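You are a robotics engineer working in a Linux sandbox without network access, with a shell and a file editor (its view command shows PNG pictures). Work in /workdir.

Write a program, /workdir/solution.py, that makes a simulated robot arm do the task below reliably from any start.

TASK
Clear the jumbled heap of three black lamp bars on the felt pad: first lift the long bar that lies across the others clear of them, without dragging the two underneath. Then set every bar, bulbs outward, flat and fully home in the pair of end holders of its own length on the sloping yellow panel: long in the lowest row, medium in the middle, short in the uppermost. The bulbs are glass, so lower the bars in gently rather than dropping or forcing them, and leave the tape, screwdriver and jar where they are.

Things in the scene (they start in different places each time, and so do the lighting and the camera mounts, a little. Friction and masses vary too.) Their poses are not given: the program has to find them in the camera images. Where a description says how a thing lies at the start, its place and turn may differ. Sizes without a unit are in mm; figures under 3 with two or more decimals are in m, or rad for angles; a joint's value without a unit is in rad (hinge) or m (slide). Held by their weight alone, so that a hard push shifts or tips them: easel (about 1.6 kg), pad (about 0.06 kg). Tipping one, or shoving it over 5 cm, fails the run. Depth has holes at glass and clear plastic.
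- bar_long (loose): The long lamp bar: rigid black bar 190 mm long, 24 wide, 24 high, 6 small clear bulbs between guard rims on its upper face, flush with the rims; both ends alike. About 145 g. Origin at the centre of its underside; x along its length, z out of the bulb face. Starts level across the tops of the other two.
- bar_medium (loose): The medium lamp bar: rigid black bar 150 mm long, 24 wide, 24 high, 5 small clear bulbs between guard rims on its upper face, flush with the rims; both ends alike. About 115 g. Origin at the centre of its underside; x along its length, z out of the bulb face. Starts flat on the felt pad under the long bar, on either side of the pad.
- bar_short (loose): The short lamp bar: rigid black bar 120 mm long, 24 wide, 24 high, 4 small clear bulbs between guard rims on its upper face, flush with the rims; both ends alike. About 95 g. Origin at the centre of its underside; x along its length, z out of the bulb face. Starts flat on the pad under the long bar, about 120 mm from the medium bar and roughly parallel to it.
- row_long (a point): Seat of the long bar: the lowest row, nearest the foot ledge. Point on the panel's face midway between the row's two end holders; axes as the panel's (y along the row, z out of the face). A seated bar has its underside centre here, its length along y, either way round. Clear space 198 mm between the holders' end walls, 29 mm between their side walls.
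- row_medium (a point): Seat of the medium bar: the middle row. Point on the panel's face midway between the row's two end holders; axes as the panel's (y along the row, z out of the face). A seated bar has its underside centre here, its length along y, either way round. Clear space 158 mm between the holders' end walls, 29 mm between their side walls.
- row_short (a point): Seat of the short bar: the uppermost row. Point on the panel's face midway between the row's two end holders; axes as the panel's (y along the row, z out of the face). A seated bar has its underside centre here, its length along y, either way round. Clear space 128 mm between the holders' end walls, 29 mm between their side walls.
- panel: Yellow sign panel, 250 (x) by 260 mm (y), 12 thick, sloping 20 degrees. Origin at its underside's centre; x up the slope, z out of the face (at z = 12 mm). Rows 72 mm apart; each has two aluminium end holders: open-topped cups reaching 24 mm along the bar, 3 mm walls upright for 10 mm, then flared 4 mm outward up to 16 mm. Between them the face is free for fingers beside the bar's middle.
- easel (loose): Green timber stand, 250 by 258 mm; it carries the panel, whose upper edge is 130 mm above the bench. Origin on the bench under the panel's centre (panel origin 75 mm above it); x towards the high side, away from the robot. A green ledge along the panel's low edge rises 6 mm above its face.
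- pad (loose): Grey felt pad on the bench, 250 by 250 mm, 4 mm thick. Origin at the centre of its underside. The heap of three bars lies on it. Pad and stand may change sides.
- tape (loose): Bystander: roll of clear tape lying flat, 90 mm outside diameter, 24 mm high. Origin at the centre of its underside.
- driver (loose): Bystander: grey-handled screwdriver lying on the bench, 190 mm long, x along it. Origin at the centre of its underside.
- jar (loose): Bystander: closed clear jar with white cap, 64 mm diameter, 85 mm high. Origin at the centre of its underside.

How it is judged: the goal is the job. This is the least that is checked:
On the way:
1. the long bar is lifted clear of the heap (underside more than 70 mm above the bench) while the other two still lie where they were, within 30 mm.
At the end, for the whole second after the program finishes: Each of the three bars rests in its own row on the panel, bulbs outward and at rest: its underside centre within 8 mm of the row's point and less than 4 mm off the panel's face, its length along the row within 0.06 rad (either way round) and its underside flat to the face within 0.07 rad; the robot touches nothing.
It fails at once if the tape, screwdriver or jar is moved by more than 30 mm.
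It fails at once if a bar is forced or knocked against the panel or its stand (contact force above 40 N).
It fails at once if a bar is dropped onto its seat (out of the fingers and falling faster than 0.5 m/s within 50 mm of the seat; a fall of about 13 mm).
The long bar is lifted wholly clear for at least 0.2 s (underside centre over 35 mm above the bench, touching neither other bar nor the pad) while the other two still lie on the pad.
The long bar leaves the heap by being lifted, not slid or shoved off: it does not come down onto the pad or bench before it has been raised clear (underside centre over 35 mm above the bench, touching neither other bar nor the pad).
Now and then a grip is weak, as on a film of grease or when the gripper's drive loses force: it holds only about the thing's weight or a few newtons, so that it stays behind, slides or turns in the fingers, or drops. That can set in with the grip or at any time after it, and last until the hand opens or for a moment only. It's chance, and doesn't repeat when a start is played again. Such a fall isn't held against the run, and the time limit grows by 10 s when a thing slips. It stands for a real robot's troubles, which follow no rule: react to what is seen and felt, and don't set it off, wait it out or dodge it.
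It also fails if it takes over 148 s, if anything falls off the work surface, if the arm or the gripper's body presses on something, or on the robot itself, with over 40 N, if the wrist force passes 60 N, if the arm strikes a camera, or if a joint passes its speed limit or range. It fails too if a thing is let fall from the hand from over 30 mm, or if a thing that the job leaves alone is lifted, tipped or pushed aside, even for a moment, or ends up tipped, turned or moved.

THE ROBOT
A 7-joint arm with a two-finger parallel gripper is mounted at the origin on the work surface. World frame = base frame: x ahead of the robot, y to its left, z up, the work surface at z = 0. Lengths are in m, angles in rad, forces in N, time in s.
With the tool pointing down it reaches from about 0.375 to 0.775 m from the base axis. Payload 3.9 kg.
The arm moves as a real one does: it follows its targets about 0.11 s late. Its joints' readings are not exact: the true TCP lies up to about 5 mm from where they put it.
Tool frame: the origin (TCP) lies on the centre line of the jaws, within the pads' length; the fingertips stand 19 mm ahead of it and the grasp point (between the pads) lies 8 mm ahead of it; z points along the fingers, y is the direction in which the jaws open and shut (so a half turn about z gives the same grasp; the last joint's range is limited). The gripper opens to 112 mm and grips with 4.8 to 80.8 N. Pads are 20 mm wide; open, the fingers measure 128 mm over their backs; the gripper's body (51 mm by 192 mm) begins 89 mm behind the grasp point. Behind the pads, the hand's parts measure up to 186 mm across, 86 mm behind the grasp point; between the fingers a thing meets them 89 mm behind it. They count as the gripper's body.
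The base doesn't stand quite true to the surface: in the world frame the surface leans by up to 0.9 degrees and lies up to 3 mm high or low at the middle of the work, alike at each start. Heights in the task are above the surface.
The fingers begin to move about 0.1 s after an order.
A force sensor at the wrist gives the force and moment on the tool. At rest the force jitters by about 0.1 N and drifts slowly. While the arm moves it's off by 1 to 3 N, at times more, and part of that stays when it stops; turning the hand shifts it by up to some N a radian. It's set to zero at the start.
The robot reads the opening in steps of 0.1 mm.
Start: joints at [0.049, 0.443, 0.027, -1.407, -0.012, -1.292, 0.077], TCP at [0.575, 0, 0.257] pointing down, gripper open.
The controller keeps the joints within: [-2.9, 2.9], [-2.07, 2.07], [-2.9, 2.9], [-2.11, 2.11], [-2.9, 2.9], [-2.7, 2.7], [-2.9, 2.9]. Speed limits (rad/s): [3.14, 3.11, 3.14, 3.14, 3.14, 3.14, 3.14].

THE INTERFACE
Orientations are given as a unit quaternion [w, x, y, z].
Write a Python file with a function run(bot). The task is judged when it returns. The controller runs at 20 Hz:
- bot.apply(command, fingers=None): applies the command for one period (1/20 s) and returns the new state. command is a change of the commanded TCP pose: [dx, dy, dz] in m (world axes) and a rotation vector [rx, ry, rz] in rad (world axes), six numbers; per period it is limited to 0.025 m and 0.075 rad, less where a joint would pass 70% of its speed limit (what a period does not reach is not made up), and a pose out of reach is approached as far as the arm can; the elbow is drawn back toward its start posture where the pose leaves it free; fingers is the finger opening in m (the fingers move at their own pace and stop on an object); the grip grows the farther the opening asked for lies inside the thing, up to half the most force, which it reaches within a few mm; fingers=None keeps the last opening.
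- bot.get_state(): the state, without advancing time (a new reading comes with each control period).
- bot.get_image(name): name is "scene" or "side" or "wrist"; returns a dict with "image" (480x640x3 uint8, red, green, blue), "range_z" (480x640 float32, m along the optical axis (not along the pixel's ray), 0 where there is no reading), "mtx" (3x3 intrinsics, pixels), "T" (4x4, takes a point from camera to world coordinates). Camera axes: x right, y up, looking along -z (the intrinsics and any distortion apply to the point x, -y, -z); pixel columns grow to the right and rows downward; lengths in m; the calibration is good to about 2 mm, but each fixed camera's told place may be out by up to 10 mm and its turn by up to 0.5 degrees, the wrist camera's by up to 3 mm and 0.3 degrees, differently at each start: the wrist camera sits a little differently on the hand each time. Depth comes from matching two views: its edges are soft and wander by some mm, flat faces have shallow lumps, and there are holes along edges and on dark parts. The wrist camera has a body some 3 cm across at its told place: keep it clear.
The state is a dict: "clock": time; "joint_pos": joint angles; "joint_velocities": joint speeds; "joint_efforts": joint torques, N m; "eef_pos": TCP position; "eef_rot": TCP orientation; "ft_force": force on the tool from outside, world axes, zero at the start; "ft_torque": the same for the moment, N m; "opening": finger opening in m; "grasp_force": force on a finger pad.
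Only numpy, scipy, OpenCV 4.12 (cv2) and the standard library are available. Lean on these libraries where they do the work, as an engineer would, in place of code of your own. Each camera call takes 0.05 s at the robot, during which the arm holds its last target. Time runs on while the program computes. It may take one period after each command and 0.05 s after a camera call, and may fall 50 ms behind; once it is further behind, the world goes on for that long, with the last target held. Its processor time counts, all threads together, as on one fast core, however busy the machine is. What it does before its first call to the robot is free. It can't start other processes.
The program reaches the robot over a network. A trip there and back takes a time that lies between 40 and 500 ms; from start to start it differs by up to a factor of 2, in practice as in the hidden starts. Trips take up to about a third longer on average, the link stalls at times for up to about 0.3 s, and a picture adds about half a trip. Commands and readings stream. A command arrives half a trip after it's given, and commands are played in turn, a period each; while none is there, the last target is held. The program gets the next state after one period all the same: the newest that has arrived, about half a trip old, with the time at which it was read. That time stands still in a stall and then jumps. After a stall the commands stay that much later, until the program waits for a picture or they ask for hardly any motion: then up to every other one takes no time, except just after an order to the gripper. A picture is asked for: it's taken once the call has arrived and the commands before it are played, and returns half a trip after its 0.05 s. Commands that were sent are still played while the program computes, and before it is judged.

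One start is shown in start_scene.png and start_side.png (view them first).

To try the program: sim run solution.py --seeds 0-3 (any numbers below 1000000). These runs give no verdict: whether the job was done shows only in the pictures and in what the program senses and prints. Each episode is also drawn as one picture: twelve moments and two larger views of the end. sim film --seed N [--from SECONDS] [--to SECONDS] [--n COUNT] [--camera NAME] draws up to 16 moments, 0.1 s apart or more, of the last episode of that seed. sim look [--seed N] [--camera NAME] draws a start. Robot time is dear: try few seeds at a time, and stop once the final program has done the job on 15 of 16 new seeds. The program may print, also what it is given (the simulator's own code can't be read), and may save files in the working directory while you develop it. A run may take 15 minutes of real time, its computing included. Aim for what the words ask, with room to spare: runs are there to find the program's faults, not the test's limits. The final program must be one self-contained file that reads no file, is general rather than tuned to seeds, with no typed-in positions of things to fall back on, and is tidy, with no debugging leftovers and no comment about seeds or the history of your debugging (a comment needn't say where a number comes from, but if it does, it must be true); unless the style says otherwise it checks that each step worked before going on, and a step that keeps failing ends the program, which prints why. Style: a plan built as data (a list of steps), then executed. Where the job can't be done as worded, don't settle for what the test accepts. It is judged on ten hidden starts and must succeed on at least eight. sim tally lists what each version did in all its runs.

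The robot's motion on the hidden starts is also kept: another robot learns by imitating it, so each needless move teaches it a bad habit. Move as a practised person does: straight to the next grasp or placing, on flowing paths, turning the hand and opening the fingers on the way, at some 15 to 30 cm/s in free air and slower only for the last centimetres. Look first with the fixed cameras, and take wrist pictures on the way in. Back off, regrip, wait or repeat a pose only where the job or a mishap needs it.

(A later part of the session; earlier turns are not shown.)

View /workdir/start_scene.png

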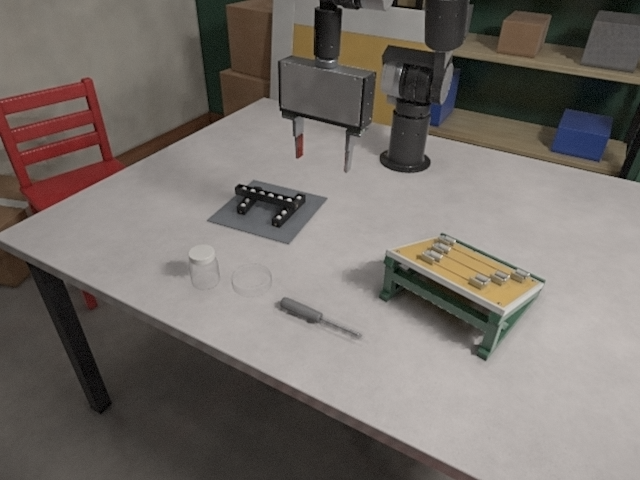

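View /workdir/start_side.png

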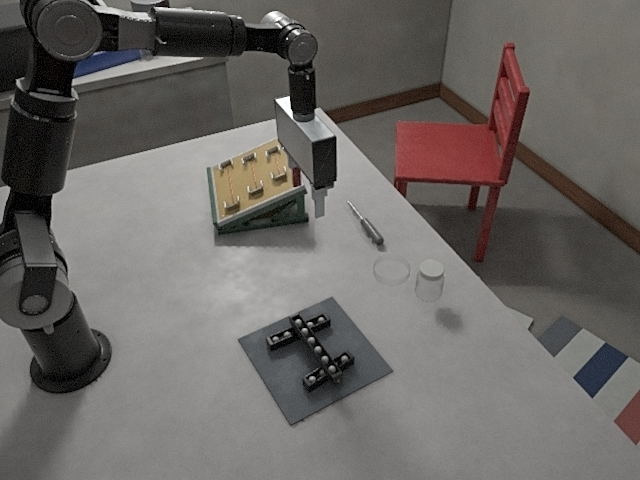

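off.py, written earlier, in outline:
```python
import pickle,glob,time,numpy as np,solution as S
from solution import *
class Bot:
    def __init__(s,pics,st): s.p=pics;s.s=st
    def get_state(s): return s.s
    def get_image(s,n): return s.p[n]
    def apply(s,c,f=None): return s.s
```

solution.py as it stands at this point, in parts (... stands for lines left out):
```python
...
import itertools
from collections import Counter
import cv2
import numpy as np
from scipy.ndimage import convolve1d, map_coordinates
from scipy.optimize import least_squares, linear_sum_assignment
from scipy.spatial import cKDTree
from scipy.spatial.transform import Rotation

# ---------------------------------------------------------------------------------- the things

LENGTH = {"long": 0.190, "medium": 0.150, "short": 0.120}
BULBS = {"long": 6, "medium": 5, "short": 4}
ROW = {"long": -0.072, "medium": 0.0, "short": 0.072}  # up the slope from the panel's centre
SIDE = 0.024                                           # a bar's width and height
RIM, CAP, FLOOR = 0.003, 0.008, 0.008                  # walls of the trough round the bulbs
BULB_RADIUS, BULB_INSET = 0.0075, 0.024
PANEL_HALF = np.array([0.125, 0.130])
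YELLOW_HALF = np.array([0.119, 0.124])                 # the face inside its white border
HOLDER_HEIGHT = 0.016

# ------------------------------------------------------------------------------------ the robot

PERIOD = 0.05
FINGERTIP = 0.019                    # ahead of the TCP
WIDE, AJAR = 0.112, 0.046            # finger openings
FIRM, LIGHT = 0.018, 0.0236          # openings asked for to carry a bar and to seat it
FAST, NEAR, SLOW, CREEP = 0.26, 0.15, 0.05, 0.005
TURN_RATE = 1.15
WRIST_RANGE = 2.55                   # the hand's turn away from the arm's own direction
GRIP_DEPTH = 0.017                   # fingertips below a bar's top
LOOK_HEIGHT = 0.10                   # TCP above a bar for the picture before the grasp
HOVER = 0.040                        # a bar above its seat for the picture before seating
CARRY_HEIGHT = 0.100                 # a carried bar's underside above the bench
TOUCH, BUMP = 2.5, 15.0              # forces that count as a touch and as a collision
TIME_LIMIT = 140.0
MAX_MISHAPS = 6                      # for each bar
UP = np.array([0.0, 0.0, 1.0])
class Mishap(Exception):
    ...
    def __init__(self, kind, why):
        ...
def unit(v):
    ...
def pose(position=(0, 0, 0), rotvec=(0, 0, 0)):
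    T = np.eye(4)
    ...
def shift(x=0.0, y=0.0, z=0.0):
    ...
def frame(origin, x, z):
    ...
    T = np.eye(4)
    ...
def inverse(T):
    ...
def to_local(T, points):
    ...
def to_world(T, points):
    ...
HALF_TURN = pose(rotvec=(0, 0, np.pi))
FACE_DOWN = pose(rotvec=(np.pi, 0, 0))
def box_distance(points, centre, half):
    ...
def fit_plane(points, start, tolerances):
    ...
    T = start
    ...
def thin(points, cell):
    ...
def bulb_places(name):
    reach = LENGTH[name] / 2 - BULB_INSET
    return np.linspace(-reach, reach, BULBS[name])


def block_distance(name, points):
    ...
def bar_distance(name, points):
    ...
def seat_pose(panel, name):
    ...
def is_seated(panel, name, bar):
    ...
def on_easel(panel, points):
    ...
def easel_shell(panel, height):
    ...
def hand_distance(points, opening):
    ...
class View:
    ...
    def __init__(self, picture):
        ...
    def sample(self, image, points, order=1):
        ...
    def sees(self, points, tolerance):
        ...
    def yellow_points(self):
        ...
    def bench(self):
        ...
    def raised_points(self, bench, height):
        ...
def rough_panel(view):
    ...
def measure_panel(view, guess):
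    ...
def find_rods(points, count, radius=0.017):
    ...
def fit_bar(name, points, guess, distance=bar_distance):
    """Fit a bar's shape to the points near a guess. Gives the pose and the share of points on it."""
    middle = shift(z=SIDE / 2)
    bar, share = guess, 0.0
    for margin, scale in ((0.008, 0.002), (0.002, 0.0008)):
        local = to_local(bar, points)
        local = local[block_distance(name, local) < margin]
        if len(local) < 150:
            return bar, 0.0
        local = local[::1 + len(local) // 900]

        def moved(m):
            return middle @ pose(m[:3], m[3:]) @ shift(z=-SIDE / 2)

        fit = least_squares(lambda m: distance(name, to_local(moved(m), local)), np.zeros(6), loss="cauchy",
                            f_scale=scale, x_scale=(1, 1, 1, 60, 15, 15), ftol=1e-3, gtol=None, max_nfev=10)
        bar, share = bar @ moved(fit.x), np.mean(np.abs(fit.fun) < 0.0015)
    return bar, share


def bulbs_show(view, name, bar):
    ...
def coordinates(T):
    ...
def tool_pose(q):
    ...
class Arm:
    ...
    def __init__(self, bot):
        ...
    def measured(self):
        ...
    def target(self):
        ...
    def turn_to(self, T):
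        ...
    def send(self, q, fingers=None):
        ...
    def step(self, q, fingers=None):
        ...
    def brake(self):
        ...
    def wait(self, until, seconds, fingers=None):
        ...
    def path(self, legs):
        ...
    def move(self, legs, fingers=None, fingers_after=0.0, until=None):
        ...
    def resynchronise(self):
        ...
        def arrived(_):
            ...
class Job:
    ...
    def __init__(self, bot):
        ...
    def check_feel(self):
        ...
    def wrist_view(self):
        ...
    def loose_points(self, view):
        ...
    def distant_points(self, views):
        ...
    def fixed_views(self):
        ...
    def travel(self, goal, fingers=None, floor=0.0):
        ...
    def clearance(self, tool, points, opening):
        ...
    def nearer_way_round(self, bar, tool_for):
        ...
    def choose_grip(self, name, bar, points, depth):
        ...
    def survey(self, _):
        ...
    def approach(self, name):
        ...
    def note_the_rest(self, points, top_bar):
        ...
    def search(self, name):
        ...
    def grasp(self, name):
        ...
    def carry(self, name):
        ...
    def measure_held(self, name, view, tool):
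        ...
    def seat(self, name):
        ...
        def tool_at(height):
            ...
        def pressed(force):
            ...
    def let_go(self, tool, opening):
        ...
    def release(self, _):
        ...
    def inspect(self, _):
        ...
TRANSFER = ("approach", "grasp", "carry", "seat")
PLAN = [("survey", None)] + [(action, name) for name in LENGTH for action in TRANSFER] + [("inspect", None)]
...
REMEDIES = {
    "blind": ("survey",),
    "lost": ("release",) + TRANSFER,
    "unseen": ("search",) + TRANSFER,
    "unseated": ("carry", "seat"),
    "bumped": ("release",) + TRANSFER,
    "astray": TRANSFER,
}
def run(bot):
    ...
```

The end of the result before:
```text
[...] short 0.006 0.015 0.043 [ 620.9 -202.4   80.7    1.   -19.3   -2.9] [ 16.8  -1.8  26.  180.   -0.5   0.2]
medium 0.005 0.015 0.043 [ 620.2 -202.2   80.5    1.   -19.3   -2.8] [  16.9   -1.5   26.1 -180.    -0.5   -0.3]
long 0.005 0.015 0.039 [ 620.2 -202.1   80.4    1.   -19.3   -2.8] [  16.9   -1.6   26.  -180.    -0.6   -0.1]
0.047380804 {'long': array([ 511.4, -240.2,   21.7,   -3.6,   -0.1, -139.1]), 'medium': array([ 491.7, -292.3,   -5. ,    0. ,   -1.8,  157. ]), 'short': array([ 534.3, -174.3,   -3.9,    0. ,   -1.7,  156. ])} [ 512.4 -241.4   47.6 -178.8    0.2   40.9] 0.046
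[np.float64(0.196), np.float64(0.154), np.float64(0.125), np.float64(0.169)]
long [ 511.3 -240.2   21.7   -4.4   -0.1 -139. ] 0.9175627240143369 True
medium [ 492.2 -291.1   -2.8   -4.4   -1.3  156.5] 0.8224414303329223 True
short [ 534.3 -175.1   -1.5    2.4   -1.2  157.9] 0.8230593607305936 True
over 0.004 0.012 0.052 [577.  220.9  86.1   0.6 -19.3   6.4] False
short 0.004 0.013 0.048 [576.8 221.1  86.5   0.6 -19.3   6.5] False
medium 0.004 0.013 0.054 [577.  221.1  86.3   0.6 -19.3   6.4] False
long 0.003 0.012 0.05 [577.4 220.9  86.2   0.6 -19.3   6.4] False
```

```bash
cd /workdir; cat > shape.py <<'E'
from off import *
d=pickle.load(open(sorted(glob.glob('data/start*'))[0],'rb'));d3=pickle.load(open(sorted(glob.glob('data/start*'))[3],'rb'))
for fn,d in zip(sorted(glob.glob('data/close*')),(d,d3)):
    j=Job(Bot(d,d['s']));j.survey(None);p,l=pickle.load(open(fn,'rb'));k='heap'
    j.bot.p={'wrist':p[k]};j.bot.s=p[k]['s'];j.arm.state=p[k]['s'];j.arm.q=p[k]['q'];j.travel=lambda *a,**k:0;j.approach('long');v,tool=j.wrist_view();pts,_=j.loose_points(v)
    for n in LENGTH:
        b,_=fit_bar(n,pts,j.bars[n]);loc=to_local(b,pts);loc=loc[block_distance(n,loc)<.003]
        def f(m):
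            S.RIM,S.CAP,S.FLOOR,S.BULB_RADIUS,S.BULB_INSET=m[6:]
            return bar_distance(n,to_local(pose(m[:3],m[3:6]),loc))
        r=least_squares(f,[0]*6+[.003,.008,.008,.0075,.024],loss='cauchy',f_scale=.0007,x_scale=[1,1,1,60,15,15,1,1,1,1,1],gtol=None)
        print(n,r.x*1000,np.mean(abs(r.fun)<.0015));S.RIM,S.CAP,S.FLOOR,S.BULB_RADIUS,S.BULB_INSET=.003,.008,.008,.0075,.024
E
OMP_NUM_THREADS=1 python3 shape.py
cat > tail.py <<'E'

# ---- dev wrapper
import pickle, time, traceback
_run = run
class _Log:
    def __init__(s, bot): s.b=bot; s.pics=[]; s.log=[]; s.f=None
    def get_state(s): return s.b.get_state()
    def get_image(s, n):
        p=s.b.get_image(n); s.pics.append((n,p,s.b.get_state(),s.tag)); return p
    def apply(s, c, f=None):
        st=s.b.apply(c,f); s.log.append((np.array(c),f,st,s.tag)); return st
def _show(T): return np.r_[T[:3,3]*1000,Rotation.from_matrix(T[:3,:3]).as_euler('xyz',degrees=True)].round(1).tolist()
def _wrap(act):
    g=getattr(Job,act)
    def h(self,name):
        self.bot.tag=(act,name); n=len(self.bot.log); self.bot.job=self
        try: return g(self,name)
        finally:
            L=[l[2] for l in self.bot.log[n:]] or [self.arm.state]
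            gf=[s['grasp_force'] for s in L]
            extra=''
            if act=='seat': extra='rest-of-panel %s'%_show(self.panel)
            if act=='carry': extra='grip min %.0f'%min(gf)
            if act=='seat': extra='grip med %.0f'%np.median(gf)
            if act in('seat','inspect','carry','grasp','search') or VERB: print('  %5.1f %s %s F %.1f %s'%(self.arm.state['clock'],act,name,max(np.linalg.norm(s['ft_force']) for s in L),extra))
    setattr(Job,act,h)
VERB=False
for _a in {a for a,_ in PLAN}|{a for r in REMEDIES.values() for a in r}: _wrap(_a)
_mh=Job.measure_held
def _mh2(self,*a):
    r=_mh(self,*a); print('        held',r is not None and _show(r)); return r
Job.measure_held=_mh2
_is=is_seated
def is_seated(panel,name,bar):
    o=inverse(seat_pose(panel,name))@bar
    if np.linalg.norm(o[:3,3])<.03: print('        seat offset',name,_show(o))
    return _is(panel,name,bar)
def run(bot):
    b=_Log(bot)
    try: _run(b)
    finally:
        fn='data/run_%d.pkl'%(int(time.time()*1000)%10000000); pickle.dump((b.pics,b.log),open(fn,'wb')); print(fn)
E
cat solution.py tail.py > dev.py
```

```text
long [-0.0346  0.2683 -0.3923 18.8637  2.9515  2.5786  2.7584  8.0462  8.665   7.6416 23.8759] 0.9321677189574227
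medium [ 0.39   -1.552  -0.3291 -1.085  -0.0221 -0.7901  1.5753  8.2328  8.667   8.126  17.5164] 0.8795478629459554
short [-0.4225  0.4219 -0.5087 42.1355 -1.0428 -1.9374  2.7505  7.7945  8.6618  8.0681 17.0366] 0.8996990972918756
long [-0.2299  0.0777 -0.4122  8.7287 -0.568  -1.6366  2.7582  7.2357  8.6734  7.9087 23.4412] 0.9358887381275441
medium [ 0.1542  0.5993 -0.6812 28.4827 -0.4076 17.2613  1.9619  8.0452  9.0873  7.8477 17.9088] 0.8718958207147184
short [-0.0364 -0.0563 -0.4819 -4.3591  0.1916  3.0175  2.9292  8.0142  8.6785  7.3925 16.9038] 0.9017991004497751
```

```bash
cd /workdir; python3 - <<'E'
s=open('solution.py').read()
s=s.replace("BULB_RADIUS, BULB_INSET = 0.0075, 0.024","BULB_RADIUS, BULB_PITCH = 0.0078, 0.0286").replace("0.003, 0.008, 0.008 ","0.003, 0.008, 0.0085")
s=s.replace("""    reach = LENGTH[name] / 2 - BULB_INSET
    return np.linspace(-reach, reach, BULBS[name])""","""    return BULB_PITCH * (np.arange(BULBS[name]) - (BULBS[name] - 1) / 2)""")
s=s.replace("ftol=1e-3, gtol=None, max_nfev=10","ftol=1e-4, gtol=None, max_nfev=14")
open('solution.py','w').write(s)
E
OMP_NUM_THREADS=1 python3 off.py | tail -18 | cut -c1-200; cat solution.py tail.py > dev.py; sim run dev.py --seeds 0-1
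```

```text
0.06011239899999998 {'long': array([613.2, 249.9,  28.1,   2.1,  -0.7, 108.2]), 'medium': array([ 613.1,  314.3,    4. ,    0. ,   -0.2, -176.5]), 'short': array([612.8, 193.4,   1.7,   0. ,   0.3, 18
[np.float64(0.192), np.float64(0.154), np.float64(0.124), np.float64(0.136)]
long [612.9 249.8  28.2   2.5  -0.8 108.6] 0.9383561643835616 True
medium [ 613.9  314.4    4.8    0.2   -0.6 -175.6] 0.8433908045977011 True
short [ 612.5  195.7    3.7   -3.3   -0.6 -179.9] 0.9173441734417345 True
over 0.007 0.015 0.055 [ 620.1 -202.2   80.3    1.   -19.3   -2.9] [  16.9   -1.8   26.4 -180.    -0.5   -0. ]
short 0.004 0.014 0.047 [ 620.9 -202.4   80.7    1.   -19.3   -2.9] [  16.8   -1.5   26.4 -180.    -0.5   -0.4]
medium 0.006 0.015 0.05 [ 620.2 -202.2   80.5    1.   -19.3   -2.8] [  16.8   -1.5   26.5 -180.    -0.4   -0.1]
long 0.006 0.016 0.052 [ 620.2 -202.1   80.4    1.   -19.3   -2.8] [ 16.7  -1.7  26.4 180.   -0.5   0.2]
0.057953496000000104 {'long': array([ 511.4, -240.1,   21.3,   -4.3,   -0. , -139.1]), 'medium': array([ 492. , -291.4,   -5. ,    0. ,   -1.5,  158.5]), 'short': array([ 535.3, -170.2,   -4.3,    0. 
[np.float64(0.196), np.float64(0.154), np.float64(0.125), np.float64(0.169)]
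long [ 511.3 -240.    21.3   -4.5   -0.  -139.1] 0.9368295589988082 True
medium [ 491.6 -292.5   -3.4   -2.8   -1.2  158.1] 0.9084249084249084 True
short [ 534.3 -174.9   -2.     1.9   -1.2  158. ] 0.9309551208285386 True
over 0.005 0.014 0.071 [577.  220.9  86.1   0.6 -19.3   6.4] False
short 0.004 0.013 0.063 [576.8 221.1  86.5   0.6 -19.3   6.5] False
medium 0.004 0.013 0.067 [577.  221.1  86.3   0.6 -19.3   6.4] False
long 0.004 0.013 0.068 [577.4 220.9  86.2   0.6 -19.3   6.4] False
seed 0: ran (35.64 s, 0.45 s of it while the program computed)
  peaks (forces smoothed over 0.04 s; joint_speed as a share of its limit): {'wrist_N': 17.45, 'joint_speed': 0.4}
  printed:
        5.3 grasp long F 3.4 
        7.8 carry long F 7.8 grip min 40
            held [0.0, 1.2, 26.4, 180.0, 0.0, -0.1]
       11.2 seat long F 17.1 grip med 13
       16.3 grasp medium F 1.6 
       19.1 carry medium F 3.2 grip min 39
            held [1.6, 1.2, 22.6, 180.0, 0.4, -0.1]
       21.9 seat medium F 4.6 grip med 38
       26.6 grasp short F 2.7 
       29.1 carry short F 7.9 grip min 40
            held [-1.1, 1.5, 26.5, -180.0, -0.3, -0.5]
       32.3 seat short F 16.3 grip med 28
            seat offset long [-1.6, -0.2, -0.3, -1.6, -0.0, -0.2]
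            seat offset medium [-0.9, -0.4, -0.5, -2.5, 0.1, 0.1]
            seat offset short [-0.6, 0.1, -0.2, 0.4, 0.0, -0.4]
       34.1 inspect None F 18.5 
    All three bars are seated.
    data/run_9293932.pkl
seed 1: ran (36.67 s, 0.36 s of it while the program computed)
  peaks (forces smoothed over 0.04 s; joint_speed as a share of its limit): {'wrist_N': 22.06, 'joint_speed': 0.47}
  printed:
        5.4 grasp long F 4.0 
        8.0 carry long F 24.2 grip min 40
            held [-0.6, -1.9, 25.1, -180.0, 0.1, 0.1]
       11.4 seat long F 16.0 grip med 14
       16.6 grasp medium F 3.8 
       19.4 carry medium F 3.5 grip min 40
            held [0.7, -1.6, 25.8, -180.0, 0.3, 0.2]
       22.9 seat medium F 15.0 grip med 14
       27.6 grasp short F 7.3 
       30.0 carry short F 20.7 grip min 40
            held [0.4, -1.8, 24.5, -180.0, 0.4, 0.2]
       33.4 seat short F 16.7 grip med 14
            seat offset long [1.5, 0.2, -0.5, 0.4, -0.1, -0.0]
            seat offset medium [-0.3, 2.3, -0.3, -2.0, 0.1, -0.1]
            seat offset short [-0.0, 2.5, -0.3, 1.6, 0.1, 0.1]
       35.0 inspect None F 1.5 
    All three bars are seated.
    data/run_9292269.pkl
seed 0 drawn, picture: /workdir/pics/film_9_0.png
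seed 1 drawn, picture: /workdir/pics/film_9_1.png
2 run
```

View /workdir/pics/film_9_1.png

```bash
cd /workdir; cat > lg.py <<'E'
import pickle,sys,numpy as np
np.set_printoptions(precision=1,suppress=True,linewidth=200)
pics,log=pickle.load(open(sys.argv[1],'rb'));a,b=map(float,sys.argv[2:4]);k=int(sys.argv[4]) if len(sys.argv)>4 else 1
q=log[0][2]['eef_pos'].copy()
for i,(c,f,s,t) in enumerate(log):
    q=q+c[:3]
    if a<=s['clock']<=b and i%k==0: print('%.2f'%s['clock'],t[0],f,'v%.0f'%(np.linalg.norm(c[:3])*2e4),q*1e3,s['eef_pos']*1e3,'F',s['ft_force'],'o%.1f g%.0f'%(s['opening']*1e3,s['grasp_force']))
E
python3 lg.py data/run_9292269.pkl 3.8 6.6;python3 lg.py data/run_9292269.pkl 8.4 12.2; python3 lg.py data/run_9293932.pkl 19.6 22.5 2
```

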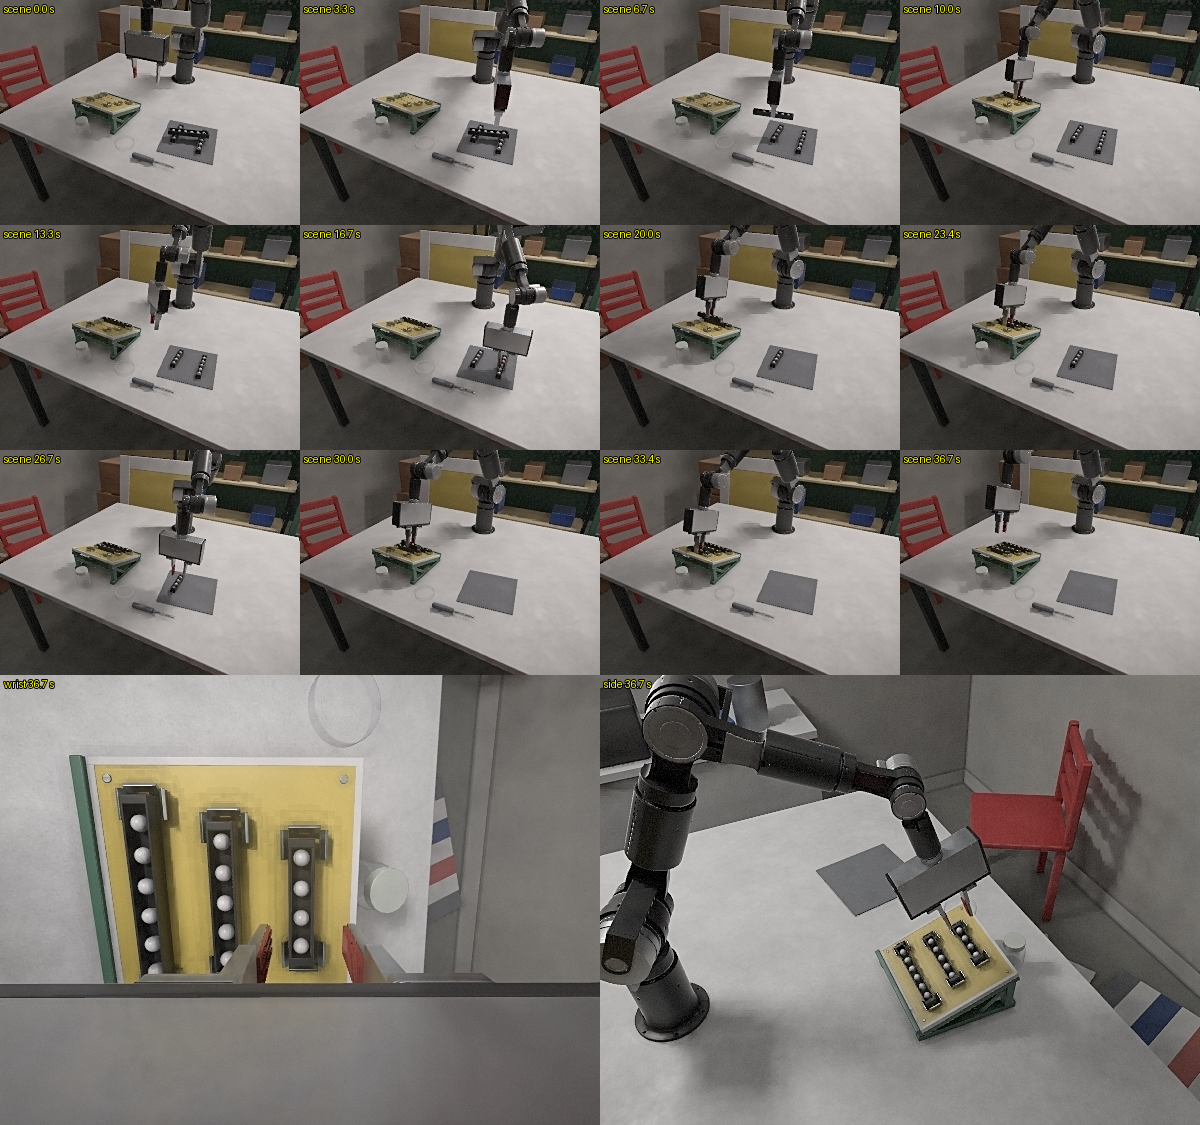

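```text
3.83 grasp 0.046 v137 [610.2 262.4 129.4] [607.7 272.5 149.8] F [-0.3  0.1 -0.3] o112.0 g0
3.88 grasp 0.046 v147 [611.1 259.  123. ] [607.8 272.7 149.7] F [-0.5  0.1 -0.3] o112.0 g0
3.92 grasp 0.046 v148 [612.  255.8 116.3] [607.8 273.7 149.6] F [-0.8 -0.2 -0.3] o109.3 g0
3.98 grasp 0.046 v146 [612.7 253.1 109.6] [607.9 275.2 149.3] F [-1.2  0.3 -0.6] o104.2 g0
4.03 grasp 0.046 v145 [613.2 251.1 102.6] [608.6 276.4 148.9] F [-1.1  1.   0.6] o98.5 g0
4.08 grasp 0.046 v143 [613.5 249.9  95.6] [609.3 275.9 147.2] F [-0.5  1.2  0.9] o92.4 g0
4.12 grasp 0.046 v139 [613.6 249.2  88.7] [609.7 273.6 143.6] F [-0.7  0.4  0.9] o86.1 g0
4.17 grasp 0.046 v130 [613.6 249.   82.2] [610.2 270.1 138.4] F [-0.5  0.4  0.7] o79.9 g0
4.22 grasp 0.046 v118 [613.5 249.1  76.3] [610.9 265.9 132.2] F [-0.2 -0.2 -0.2] o73.6 g0
4.28 grasp 0.046 v103 [613.4 249.1  71.1] [611.7 261.5 125.5] F [0.3 0.1 0.1] o67.5 g0
4.33 grasp 0.046 v89 [613.4 249.2  66.6] [612.6 257.3 118.5] F [-0.2 -0.3  0.2] o61.2 g0
4.38 grasp 0.046 v76 [613.3 249.3  62.9] [613.4 253.8 111.4] F [ 0.2 -0.5  1.1] o54.9 g0
4.42 grasp 0.046 v62 [613.3 249.3  59.8] [613.9 251.2 104.3] F [-0.3 -1.2  0.9] o49.4 g0
4.47 grasp 0.046 v48 [613.2 249.3  57.4] [614.2 249.6  97.2] F [-0.2 -0.3  0.3] o47.2 g0
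4.53 grasp 0.046 v33 [613.2 249.4  55.7] [614.2 248.9  90.2] F [0.9 0.1 0.2] o46.5 g0
4.58 grasp 0.046 v19 [613.2 249.4  54.7] [614.  248.7  83.6] F [ 0.3 -0.3  0.5] o46.1 g0
4.62 grasp 0.046 v9 [613.2 249.4  54.3] [613.8 248.7  77.5] F [ 0.6 -0.2 -0.1] o46.0 g0
4.67 grasp 0.046 v3 [613.2 249.4  54.2] [613.6 248.9  72.2] F [-0.2 -0.7 -0.6] o46.0 g0
4.72 grasp 0.046 v0 [613.2 249.4  54.2] [613.4 249.2  67.6] F [-0.2 -0.1  0.1] o46.0 g0
4.78 grasp 0.018 v0 [613.2 249.4  54.2] [613.3 249.4  63.8] F [-0.3 -0.1 -0.1] o46.0 g0
4.83 grasp 0.018 v0 [613.2 249.4  54.2] [613.3 249.5  60.7] F [-0.3  0.4 -0.5] o46.0 g0
4.88 grasp 0.018 v0 [613.2 249.4  54.2] [613.3 249.5  58.3] F [-0.2  0.1 -0. ] o46.0 g0
4.92 grasp 0.018 v0 [613.2 249.4  54.2] [613.3 249.5  56.6] F [-0.7  0.1 -0.6] o46.0 g0
4.97 grasp 0.018 v0 [613.2 249.4  54.2] [613.3 249.5  55.5] F [-0.5 -0.2 -0. ] o46.0 g0
5.03 grasp 0.018 v0 [613.2 249.4  54.2] [613.4 249.5  55. ] F [-0.5 -0.1 -0. ] o46.0 g0
5.08 grasp 0.018 v0 [613.2 249.4  54.2] [613.5 249.4  54.7] F [-0.5  0.1  0. ] o46.0 g0
5.12 grasp 0.018 v0 [613.2 249.4  54.2] [613.5 249.4  54.5] F [-0.3  0.   0.3] o46.0 g0
5.17 grasp 0.018 v0 [613.2 249.4  54.2] [613.4 249.3  54.2] F [-0.5  0.   0.2] o44.0 g0
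5.22 grasp 0.018 v0 [613.2 249.4  54.2] [613.3 249.3  54. ] F [-0.4  0.3  0.2] o39.1 g0
5.28 grasp 0.018 v0 [613.2 249.4  54.2] [613.2 249.2  53.7] F [-0.2  0.2  0.2] o33.5 g0
5.33 grasp 0.018 v0 [613.2 249.4  54.2] [613.1 249.2  53.4] F [-0.6  0.1  0.4] o27.4 g0
5.38 grasp 0.018 v0 [613.2 249.4  54.2] [613.1 249.1  53.3] F [-1.5  0.1  3.8] o23.8 g40
5.42 carry None v3 [613.2 249.4  54.3] [613.1 249.1  53.3] F [-3.9 -0.5 10.9] o23.8 g40
5.47 carry None v13 [613.2 249.4  55. ] [613.3 249.2  53.2] F [-5.3 -0.5 15.7] o23.8 g40
5.53 carry None v33 [613.2 249.4  56.6] [613.4 249.2  53.2] F [-6.3 -0.8 20.2] o23.8 g40
5.58 carry None v60 [613.3 249.3  59.6] [613.5 249.2  53.2] F [-7.3 -1.  23. ] o23.8 g40
5.62 carry None v90 [613.3 249.2  64.1] [613.6 249.2  53.2] F [-5.7 -0.5 19. ] o23.8 g40
5.67 carry None v117 [613.4 249.2  70. ] [613.6 249.2  53.2] F [-5.4 -0.4 19.3] o23.8 g40
5.72 carry None v137 [613.5 249.1  76.8] [613.6 249.2  53.2] F [-5.  -0.3 18.9] o23.8 g40
5.78 carry None v146 [613.6 248.8  84.1] [613.6 249.2  53.2] F [-4.8 -0.2 17.9] o23.8 g40
5.83 carry None v144 [613.5 247.8  91.2] [613.6 249.2  53.2] F [-3.7 -0.4 14.2] o23.8 g40
5.88 carry None v138 [613.2 245.5  97.7] [613.6 249.2  53.3] F [-1.8 -0.3  5.1] o23.8 g40
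5.92 carry None v142 [612.5 241.1 103.2] [613.6 249.3  53.5] F [-1.3  0.  -2.6] o23.8 g40
5.97 carry None v164 [611.4 234.3 107.6] [613.2 249.2  54.9] F [-0.6  0.3 -3. ] o23.8 g40
6.03 carry None v198 [609.8 225.1 110.8] [611.5 248.4  58.2] F [-0.2  0.1 -2.7] o23.8 g40
6.08 carry None v229 [607.8 214.1 113.2] [610.1 247.6  63.4] F [-1.  -0.9 -2.2] o23.8 g40
6.12 carry None v250 [605.6 201.9 115.1] [610.4 247.5  70.9] F [-0.7  0.5 -2.5] o23.8 g40
6.17 carry None v258 [603.4 189.3 116.8] [611.5 247.6  79.4] F [-0.6  0.3 -1.6] o23.8 g40
6.22 carry None v260 [601.1 176.6 118.5] [612.5 247.1  87.9] F [-0.3  1.7 -0.9] o23.8 g40
6.28 carry None v260 [598.8 163.9 120.1] [613.  245.5  95.5] F [-1.5  0.  -1.9] o23.8 g40
6.33 carry None v260 [596.6 151.2 121.7] [614.2 243.5 102.9] F [ 1.   1.3 -1.4] o23.8 g40
6.38 carry None v260 [594.3 138.5 123.2] [612.7 238.8 108.3] F [-0.9  2.8 -0.9] o23.8 g40
6.42 carry None v260 [592.  125.8 124.6] [610.2 230.5 111.8] F [ 0.3  2.4 -0.9] o23.8 g40
6.47 carry None v260 [589.7 113.1 125.6] [608.4 219.6 114.5] F [ 0.   0.8 -2.4] o23.8 g40
6.53 carry None v259 [587.5 100.3 126.4] [606.7 207.1 116.8] F [-0.1  0.2 -1.5] o23.8 g40
6.58 carry None v260 [585.2  87.6 126.8] [604.7 194.  118.9] F [-1.4  0.6 -0.9] o23.8 g40
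8.60 seat 0.0236 v1 [ 531.5 -212.3  114.7] [ 531.9 -212.7  116.7] F [-0.9  0.5 -2. ] o23.8 g40
8.65 seat 0.0236 v7 [ 531.5 -212.1  114.5] [ 531.9 -212.6  116.3] F [-0.8  0.3 -1.9] o23.8 g40
8.70 seat 0.0236 v16 [ 531.7 -211.5  113.9] [ 531.8 -212.6  116. ] F [-0.8  0.2 -1.9] o23.8 g40
8.75 seat 0.0236 v30 [ 532.  -210.6  112.8] [ 531.8 -212.6  115.8] F [-0.6  0.2 -1.7] o23.8 g40
8.80 seat 0.0236 v45 [ 532.3 -209.1  111.1] [ 531.8 -212.5  115.7] F [-0.8  0.2 -1.9] o23.8 g40
8.85 seat 0.0236 v58 [ 532.8 -207.2  109. ] [ 531.8 -212.5  115.6] F [-0.7  0.2 -1.7] o23.8 g40
8.90 seat 0.0236 v65 [ 533.4 -205.2  106.5] [ 531.8 -212.5  115.5] F [-0.7  0.3 -1.6] o23.8 g40
8.95 seat 0.0236 v64 [ 534.1 -203.2  104.1] [ 531.8 -212.5  115.5] F [-0.7  0.2 -1.7] o23.8 g40
9.00 seat 0.0236 v58 [ 534.7 -201.6  101.7] [ 531.8 -212.4  115.4] F [-0.8 -0.1 -1.6] o23.8 g34
9.05 seat 0.0236 v50 [ 535.3 -200.5   99.5] [ 532.  -212.1  115.1] F [-0.5  0.1 -1.6] o23.9 g14
9.10 seat 0.0236 v43 [ 535.9 -199.9   97.6] [ 532.2 -211.8  114.6] F [-0.7 -0.1 -1.6] o23.9 g14
9.15 seat 0.0236 v38 [ 536.5 -199.6   95.8] [ 532.3 -211.4  113.6] F [-0.5  0.1 -1. ] o23.9 g14
9.20 seat 0.0236 v36 [ 537.1 -199.5   94.1] [ 532.3 -211.   112. ] F [-0.4  0.1 -1. ] o23.9 g14
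9.25 seat 0.0236 v35 [ 537.6 -199.5   92.5] [ 532.4 -210.   110. ] F [-0.4 -0.1 -1.3] o23.9 g14
9.30 seat 0.0236 v35 [ 538.2 -199.5   90.8] [ 532.8 -208.2  107.6] F [-0.4  0.4 -1.6] o23.9 g14
9.35 seat 0.0236 v35 [ 538.8 -199.5   89.2] [ 533.4 -205.9  105.1] F [-1.1 -0.2 -1.7] o23.9 g14
9.40 seat 0.0236 v35 [ 539.4 -199.5   87.5] [ 534.1 -203.8  102.6] F [-1.   0.6 -2.4] o23.9 g14
9.45 seat 0.0236 v33 [ 539.9 -199.5   86. ] [ 534.8 -202.1  100.4] F [-1.   0.8 -2. ] o23.9 g14
9.50 seat 0.0236 v30 [ 540.4 -199.5   84.5] [ 535.6 -200.9   98.4] F [-0.8  0.5 -2.2] o23.9 g14
9.55 seat 0.0236 v25 [ 540.8 -199.5   83.3] [ 536.4 -200.3   96.6] F [-0.5  0.8 -1.6] o23.9 g14
9.60 seat 0.0236 v19 [ 541.1 -199.5   82.5] [ 537.1 -200.    94.9] F [-0.9  0.5 -1.5] o23.9 g14
9.65 seat 0.0236 v12 [ 541.3 -199.5   81.9] [ 537.8 -199.7   93.2] F [-0.6 -0.2 -1.7] o23.9 g14
9.70 seat 0.0236 v6 [ 541.4 -199.5   81.6] [ 538.5 -199.4   91.6] F [-0.5  0.1 -1.4] o23.9 g14
9.75 seat 0.0236 v2 [ 541.5 -199.5   81.5] [ 539.2 -199.    90. ] F [-0.8  0.2 -1.3] o23.9 g14
9.80 seat 0.0236 v0 [ 541.5 -199.5   81.5] [ 539.9 -198.7   88.3] F [-0.8 -0.2 -1.1] o23.9 g14
9.85 seat None v0 [ 541.5 -199.5   81.5] [ 540.5 -198.3   86.7] F [-0.7  0.1 -1.5] o23.9 g14
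9.90 seat None v0 [ 541.5 -199.5   81.5] [ 541.1 -197.9   85.2] F [-0.8  0.1 -2. ] o23.9 g14
9.95 seat None v1 [ 541.5 -199.5   81.4] [ 541.5 -197.6   84. ] F [-0.7  0.2 -2.2] o23.9 g14
10.00 seat None v2 [ 541.5 -199.5   81.3] [ 541.9 -197.4   83. ] F [-0.5  0.3 -2.1] o23.9 g14
10.05 seat None v3 [ 541.6 -199.5   81.2] [ 542.2 -197.2   82.4] F [-0.3  0.4 -1.6] o23.9 g14
10.10 seat None v4 [ 541.7 -199.5   81. ] [ 542.4 -197.1   82.1] F [-0.4  0.5 -1.9] o23.9 g14
10.15 seat None v5 [ 541.7 -199.5   80.8] [ 542.4 -197.3   82. ] F [-0.5  0.2 -1.5] o23.9 g14
10.20 seat None v5 [ 541.8 -199.5   80.6] [ 542.4 -197.8   82. ] F [-0.4  0.2 -1.5] o23.9 g14
10.25 seat None v5 [ 541.9 -199.5   80.3] [ 542.3 -198.2   82. ] F [-0.6  0.1 -1.7] o23.9 g14
10.30 seat None v5 [ 542.  -199.5   80.1] [ 542.2 -198.5   82. ] F [-0.4 -0.  -1.7] o23.9 g14
10.35 seat None v5 [ 542.1 -199.5   79.8] [ 542.2 -198.8   82. ] F [-0.7  0.  -1.6] o23.9 g14
10.40 seat None v5 [ 542.1 -199.5   79.6] [ 542.2 -199.    82. ] F [-0.6  0.3 -1.8] o23.9 g14
10.45 seat None v5 [ 542.2 -199.5   79.4] [ 542.3 -199.1   82. ] F [-0.6  0.3 -1.5] o23.9 g14
10.50 seat None v5 [ 542.3 -199.5   79.1] [ 542.4 -199.2   82.1] F [-0.5  0.2 -1.7] o23.9 g14
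10.55 seat None v5 [ 542.4 -199.5   78.9] [ 542.6 -199.3   82. ] F [-0.3  0.1 -1.6] o23.9 g14
10.60 seat None v5 [ 542.5 -199.5   78.7] [ 542.6 -199.3   81.7] F [-0.3  0.2 -1.8] o23.9 g14
10.65 seat None v5 [ 542.6 -199.5   78.4] [ 542.6 -199.3   81.3] F [-0.6  0.2 -1.8] o23.9 g14
10.70 seat None v5 [ 542.6 -199.5   78.2] [ 542.7 -199.3   80.9] F [-0.6  0.2 -1.7] o23.9 g14
10.75 seat None v5 [ 542.7 -199.5   78. ] [ 542.8 -199.3   80.6] F [-0.5  0.4 -1.9] o23.9 g14
10.80 seat None v5 [ 542.8 -199.5   77.7] [ 542.8 -199.4   80.4] F [-0.8  0.3 -1.7] o23.9 g14
10.85 seat None v5 [ 542.9 -199.5   77.5] [ 542.8 -199.5   80.1] F [-0.8  0.5 -1.6] o23.9 g14
10.90 seat None v5 [ 543.  -199.5   77.3] [ 542.6 -199.4   79.7] F [-0.6  0.3 -1.6] o23.9 g14
10.95 seat None v4 [ 543.  -199.5   77.1] [ 542.6 -199.4   79.5] F [-2.7  1.2  4. ] o23.9 g14
11.00 seat 0.046 v1 [ 543.  -199.5   77.1] [ 542.6 -199.4   79.5] F [-3.1  1.2  6. ] o23.9 g14
11.05 seat 0.046 v3 [ 543.  -199.5   77.3] [ 542.6 -199.4   79.4] F [-3.9  1.8  6.2] o23.9 g14
11.10 seat 0.046 v6 [ 542.9 -199.5   77.6] [ 542.7 -199.4   79.4] F [-5.4  1.9  8.3] o23.9 g14
11.15 seat 0.046 v9 [ 542.7 -199.5   78. ] [ 542.7 -199.4   79.4] F [-6.   2.2  8.4] o23.9 g14
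11.20 seat 0.046 v10 [ 542.6 -199.5   78.5] [ 542.7 -199.4   79.3] F [-7.5  2.7 13.9] o23.9 g14
11.25 seat 0.046 v9 [ 542.4 -199.5   78.9] [ 542.7 -199.5   79.2] F [-7.9  2.7 13.6] o23.9 g14
11.30 seat 0.046 v6 [ 542.3 -199.5   79.2] [ 542.8 -199.6   79. ] F [-8.1  2.6 13.2] o23.9 g14
11.35 seat 0.046 v3 [ 542.2 -199.5   79.3] [ 542.9 -199.6   78.8] F [-7.8  2.6 13.2] o23.9 g14
11.40 seat 0.046 v1 [ 542.2 -199.5   79.4] [ 543.4 -199.9   78.8] F [-0.4 -0.1  0.2] o26.0 g0
11.45 approach None v3 [ 542.2 -199.5   79.5] [ 543.7 -199.9   78.5] F [-0.2 -0.1 -0.1] o30.7 g0
11.50 approach None v13 [ 542.  -199.5   80.1] [ 543.7 -199.8   78.5] F [-0.4  0.1  0.1] o36.5 g0
11.55 approach None v33 [ 541.4 -199.5   81.7] [ 543.7 -199.9   78.5] F [-0.4  0.1  0.2] o42.1 g0
11.60 approach None v60 [ 540.4 -199.5   84.5] [ 543.6 -199.9   78.5] F [-0.5  0.1  0.2] o44.6 g0
11.65 approach None v90 [ 538.9 -199.5   88.7] [ 543.3 -199.9   78.3] F [-0.7 -0.  -0.1] o45.5 g0
11.70 approach None v117 [ 537.  -199.6   94.3] [ 543.1 -200.    78.2] F [-0.8 -0.  -0.2] o45.8 g0
11.75 approach None v137 [ 534.7 -199.6  100.7] [ 543.  -200.    78.1] F [-0.6  0.2 -0.1] o45.9 g0
11.80 approach None v145 [ 532.4 -199.5  107.6] [ 542.9 -200.1   78.1] F [-0.4 -0.  -0.1] o45.9 g0
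11.85 approach None v140 [ 530.1 -198.6  114.2] [ 542.4 -199.9   78. ] F [-0.8 -0.1  0.3] o45.9 g0
11.90 approach None v130 [ 528.3 -196.4  120. ] [ 541.8 -199.6   78. ] F [-0.7  0.3 -0.3] o46.0 g0
11.95 approach None v130 [ 527.2 -192.   124.6] [ 541.2 -199.1   79.2] F [-0.2 -0.2 -0.5] o46.0 g0
12.00 approach None v152 [ 526.8 -185.1  127.9] [ 540.2 -198.4   81.7] F [ 0.1 -0.5 -1.4] o46.0 g0
12.05 approach 0.07 v190 [ 527.2 -175.8  129.8] [ 539.2 -197.6   86. ] F [ 0.3  0.3 -1. ] o46.0 g0
12.10 approach 0.07 v226 [ 528.1 -164.6  130.7] [ 537.8 -197.4   91.7] F [ 0.8  1.3 -2. ] o46.0 g0
12.15 approach 0.07 v249 [ 529.4 -152.3  130.9] [ 535.6 -198.5   98.6] F [-0.3  0.6 -1. ] o46.0 g0
12.20 approach 0.07 v258 [ 530.8 -139.4  130.8] [ 532.9 -200.   106.1] F [-0.8  0.3  0.5] o46.0 g0
19.69 seat 0.0236 v1 [556.  217.9 148.4] [556.  217.2 150.3] F [ 0.5 -0.6 -1.1] o24.5 g39
19.79 seat 0.0236 v16 [556.3 218.3 147.4] [555.9 218.  149.4] F [ 0.2 -0.1 -1.1] o24.5 g39
19.89 seat 0.0236 v45 [557.1 219.6 144. ] [556.  217.8 149.2] F [ 0.3 -0.6 -0.9] o24.5 g39
19.99 seat 0.0236 v67 [558.6 221.7 138.3] [556.1 217.7 149.1] F [ 0.4 -0.3 -1.1] o24.5 g39
20.09 seat 0.0236 v65 [560.3 223.9 132.1] [557.  217.1 149.5] F [ 0.7 -1.1 -1. ] o24.5 g39
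20.19 seat 0.0236 v50 [561.7 225.2 127.1] [558.1 219.4 149.2] F [ 0.3 -0.8 -0.5] o24.5 g38
20.29 seat 0.0236 v38 [563.  225.7 123.3] [559.7 222.8 147. ] F [ 0.6 -0.3 -0. ] o24.5 g38
20.39 seat 0.0236 v35 [564.1 225.9 120. ] [560.3 224.1 140.4] F [ 0.5 -0.3 -0.5] o24.5 g38
20.49 seat 0.0236 v35 [565.3 226.1 116.7] [561.2 225.  133.2] F [-0.1 -0.6 -1.3] o24.5 g38
20.59 seat 0.0236 v33 [566.4 226.3 113.5] [562.4 225.5 127.6] F [ 1.  -0.6 -1.4] o24.5 g38
20.69 seat 0.0236 v23 [567.3 226.4 111. ] [563.6 225.7 123.6] F [ 0.9 -0.5 -1.2] o24.5 g38
20.79 seat 0.0236 v10 [567.7 226.5 109.8] [564.8 225.8 120.4] F [ 0.3 -0.9 -0.9] o24.5 g38
20.89 seat 0.0236 v1 [567.8 226.5 109.5] [565.9 226.  117.2] F [ 0.6 -1.  -1. ] o24.5 g38
20.99 seat None v0 [567.8 226.5 109.5] [566.9 226.2 114. ] F [ 0.4 -0.9 -0.9] o24.5 g38
21.09 seat None v1 [567.9 226.5 109.4] [567.6 226.3 111.5] F [ 0.9 -0.7 -1.1] o24.5 g38
21.19 seat None v3 [567.9 226.5 109.2] [568.  226.3 110.3] F [ 0.6 -0.6 -0.7] o24.5 g38
21.29 seat None v5 [568.1 226.5 108.8] [568.1 226.3 109.6] F [ 0.6 -0.2 -0.9] o24.5 g38
21.39 seat None v5 [568.3 226.6 108.3] [567.9 226.2 108.8] F [ 0.4 -0.4 -0.8] o24.5 g38
21.49 seat None v5 [568.4 226.6 107.9] [567.8 226.1 108.1] F [-0.7 -0.5  1.4] o24.4 g26
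21.59 seat 0.046 v1 [568.4 226.6 107.9] [567.7 226.  107.4] F [-0.6 -0.4  0.5] o24.1 g18
21.69 seat 0.046 v2 [568.4 226.6 108. ] [567.7 226.  106.7] F [-2.7 -0.4  3.6] o23.9 g13
21.79 seat 0.046 v2 [568.3 226.6 108.2] [568.1 226.1 106.8] F [ 0.6 -0.1 -0.8] o23.9 g14
21.89 seat 0.046 v1 [568.3 226.6 108.3] [568.6 226.3 107.2] F [ 0.  -0.7 -0.3] o24.1 g0
21.99 approach None v3 [568.2 226.6 108.5] [568.9 226.4 108. ] F [ 0.5 -0.6  0.5] o32.5 g0
22.09 approach None v33 [567.4 226.4 110.6] [568.9 226.4 108.5] F [ 0.5 -0.6  0.4] o43.3 g0
22.19 approach None v90 [565.  226.  117.7] [568.8 226.5 108.9] F [ 0.5 -0.4  0.2] o45.6 g0
22.29 approach None v137 [560.7 225.3 129.6] [568.7 226.5 109. ] F [ 0.4 -0.6  0.1] o45.9 g0
22.39 approach None v141 [555.9 223.4 143. ] [568.6 226.5 109.3] F [ 0.4 -0.4 -0.2] o46.0 g0
22.49 approach None v133 [551.4 216.2 152.8] [568.8 226.6 112.3] F [ 0.7 -0.2 -0.3] o46.0 g0
```

```bash
cd /workdir; python3 lg.py data/run_9293932.pkl 15.6 17.2 2; cat > a.py <<'E'
from off import *
import cv2
for fn in ('data/run_9293932.pkl','data/run_9292269.pkl'):
    pics,log=pickle.load(open(fn,'rb'))
    n,p,s,t=pics[2];v=View(p);tool=pose(s['eef_pos'],Rotation.from_quat(np.roll(s['eef_rot'],-1)).as_rotvec());P=to_local(tool,v.points[v.depth>0])
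    k=(P[:,2]>-.03)&(P[:,2]<.005)&(abs(P[:,0])<.006)
    print(np.median(P[k&(P[:,1]>0),1]),np.median(P[k&(P[:,1]<0),1]),k.sum(),s['opening'])
    print([ (t,round(s['clock'],2)) for n,p,s,t in pics])
pics,log=pickle.load(open('data/run_9293932.pkl','rb'))
cv2.imwrite('o.png',np.vstack([np.hstack([pics[i][1]['image'][:340,:,::-1] for i in r]) for r in ((5,6),(7,8))]))
E
python3 a.py
```

View /workdir/o.png

```text
15.66 grasp 0.046 v1 [ 489.5 -292.    22.8] [ 491.5 -293.7   38.5] F [ 1.1 -0.5 -0.6] o46.0 g0
15.76 grasp 0.018 v0 [ 489.5 -292.    22.8] [ 491.2 -292.1   30.7] F [ 0.9  0.1 -0.4] o46.0 g0
15.86 grasp 0.018 v0 [ 489.5 -292.    22.8] [ 490.7 -291.8   26. ] F [ 0.3  0.2 -0.4] o46.0 g0
15.96 grasp 0.018 v0 [ 489.5 -292.    22.8] [ 490.3 -291.8   23.8] F [ 0.3  0.2 -0.1] o46.0 g0
16.06 grasp 0.018 v0 [ 489.5 -292.    22.8] [ 489.6 -291.7   22.2] F [ 0.5 -0.2  0.2] o45.8 g0
16.16 grasp 0.018 v0 [ 489.5 -292.    22.8] [ 488.9 -291.5   20.8] F [0.2 0.  0.1] o37.3 g0
16.26 grasp 0.018 v0 [ 489.5 -292.    22.8] [ 488.5 -291.2   19.9] F [0.5 1.5 0.6] o25.3 g3
16.36 carry None v3 [ 489.5 -292.    22.9] [ 488.7 -291.5   20.7] F [ 0.3 -0.2 -1. ] o24.5 g39
16.46 carry None v33 [ 489.4 -292.2   25.2] [ 489.2 -291.7   21.8] F [ 0.2 -0.2 -0.9] o24.5 g39
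16.56 carry None v90 [ 489.3 -293.    32.7] [ 489.5 -291.9   22.7] F [ 0.2 -0.1 -1.2] o24.5 g39
16.66 carry None v137 [ 489.  -294.3   45.3] [ 489.7 -292.    23.1] F [ 0.2  0.1 -1.1] o24.5 g39
16.76 carry None v144 [ 488.8 -294.9   59.8] [ 489.7 -292.    23.6] F [-0.   0.4 -1.5] o24.5 g39
16.86 carry None v143 [ 489.5 -289.6   72.6] [ 490.5 -293.1   26.3] F [ 1.1 -0.6 -1.6] o24.5 g39
16.96 carry None v198 [ 491.4 -274.6   82.5] [ 488.3 -292.8   33.2] F [ 0.2 -0.5 -1.9] o24.5 g39
17.06 carry None v250 [ 494.4 -252.    90. ] [ 486.9 -293.3   45.6] F [ 0.3 -0.8 -1.2] o24.5 g39
17.16 carry None v260 [ 497.6 -227.2   96.9] [ 488.2 -294.2   60.9] F [ 0.6  0.8 -0.1] o24.5 g39
0.057366974997482126 -0.05505039643129244 1193 0.112064
[(('survey', None), 0.33), (('survey', None), 0.81), (('survey', None), 1.27), (('approach', 'long'), 3.3), (('seat', 'long'), 8.29), (('approach', 'medium'), 14.34), (('seat', 'medium'), 19.59), (('approach', 'short'), 24.72), (('seat', 'short'), 29.72), (('inspect', None), 34.06)]
0.05424512108865287 -0.05798119272454096 1124 0.112064
[(('survey', None), 0.35), (('survey', None), 0.85), (('survey', None), 1.35), (('approach', 'long'), 3.41), (('seat', 'long'), 8.48), (('approach', 'medium'), 14.71), (('seat', 'medium'), 19.92), (('approach', 'short'), 25.73), (('seat', 'short'), 30.53), (('inspect', None), 35.04)]
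```

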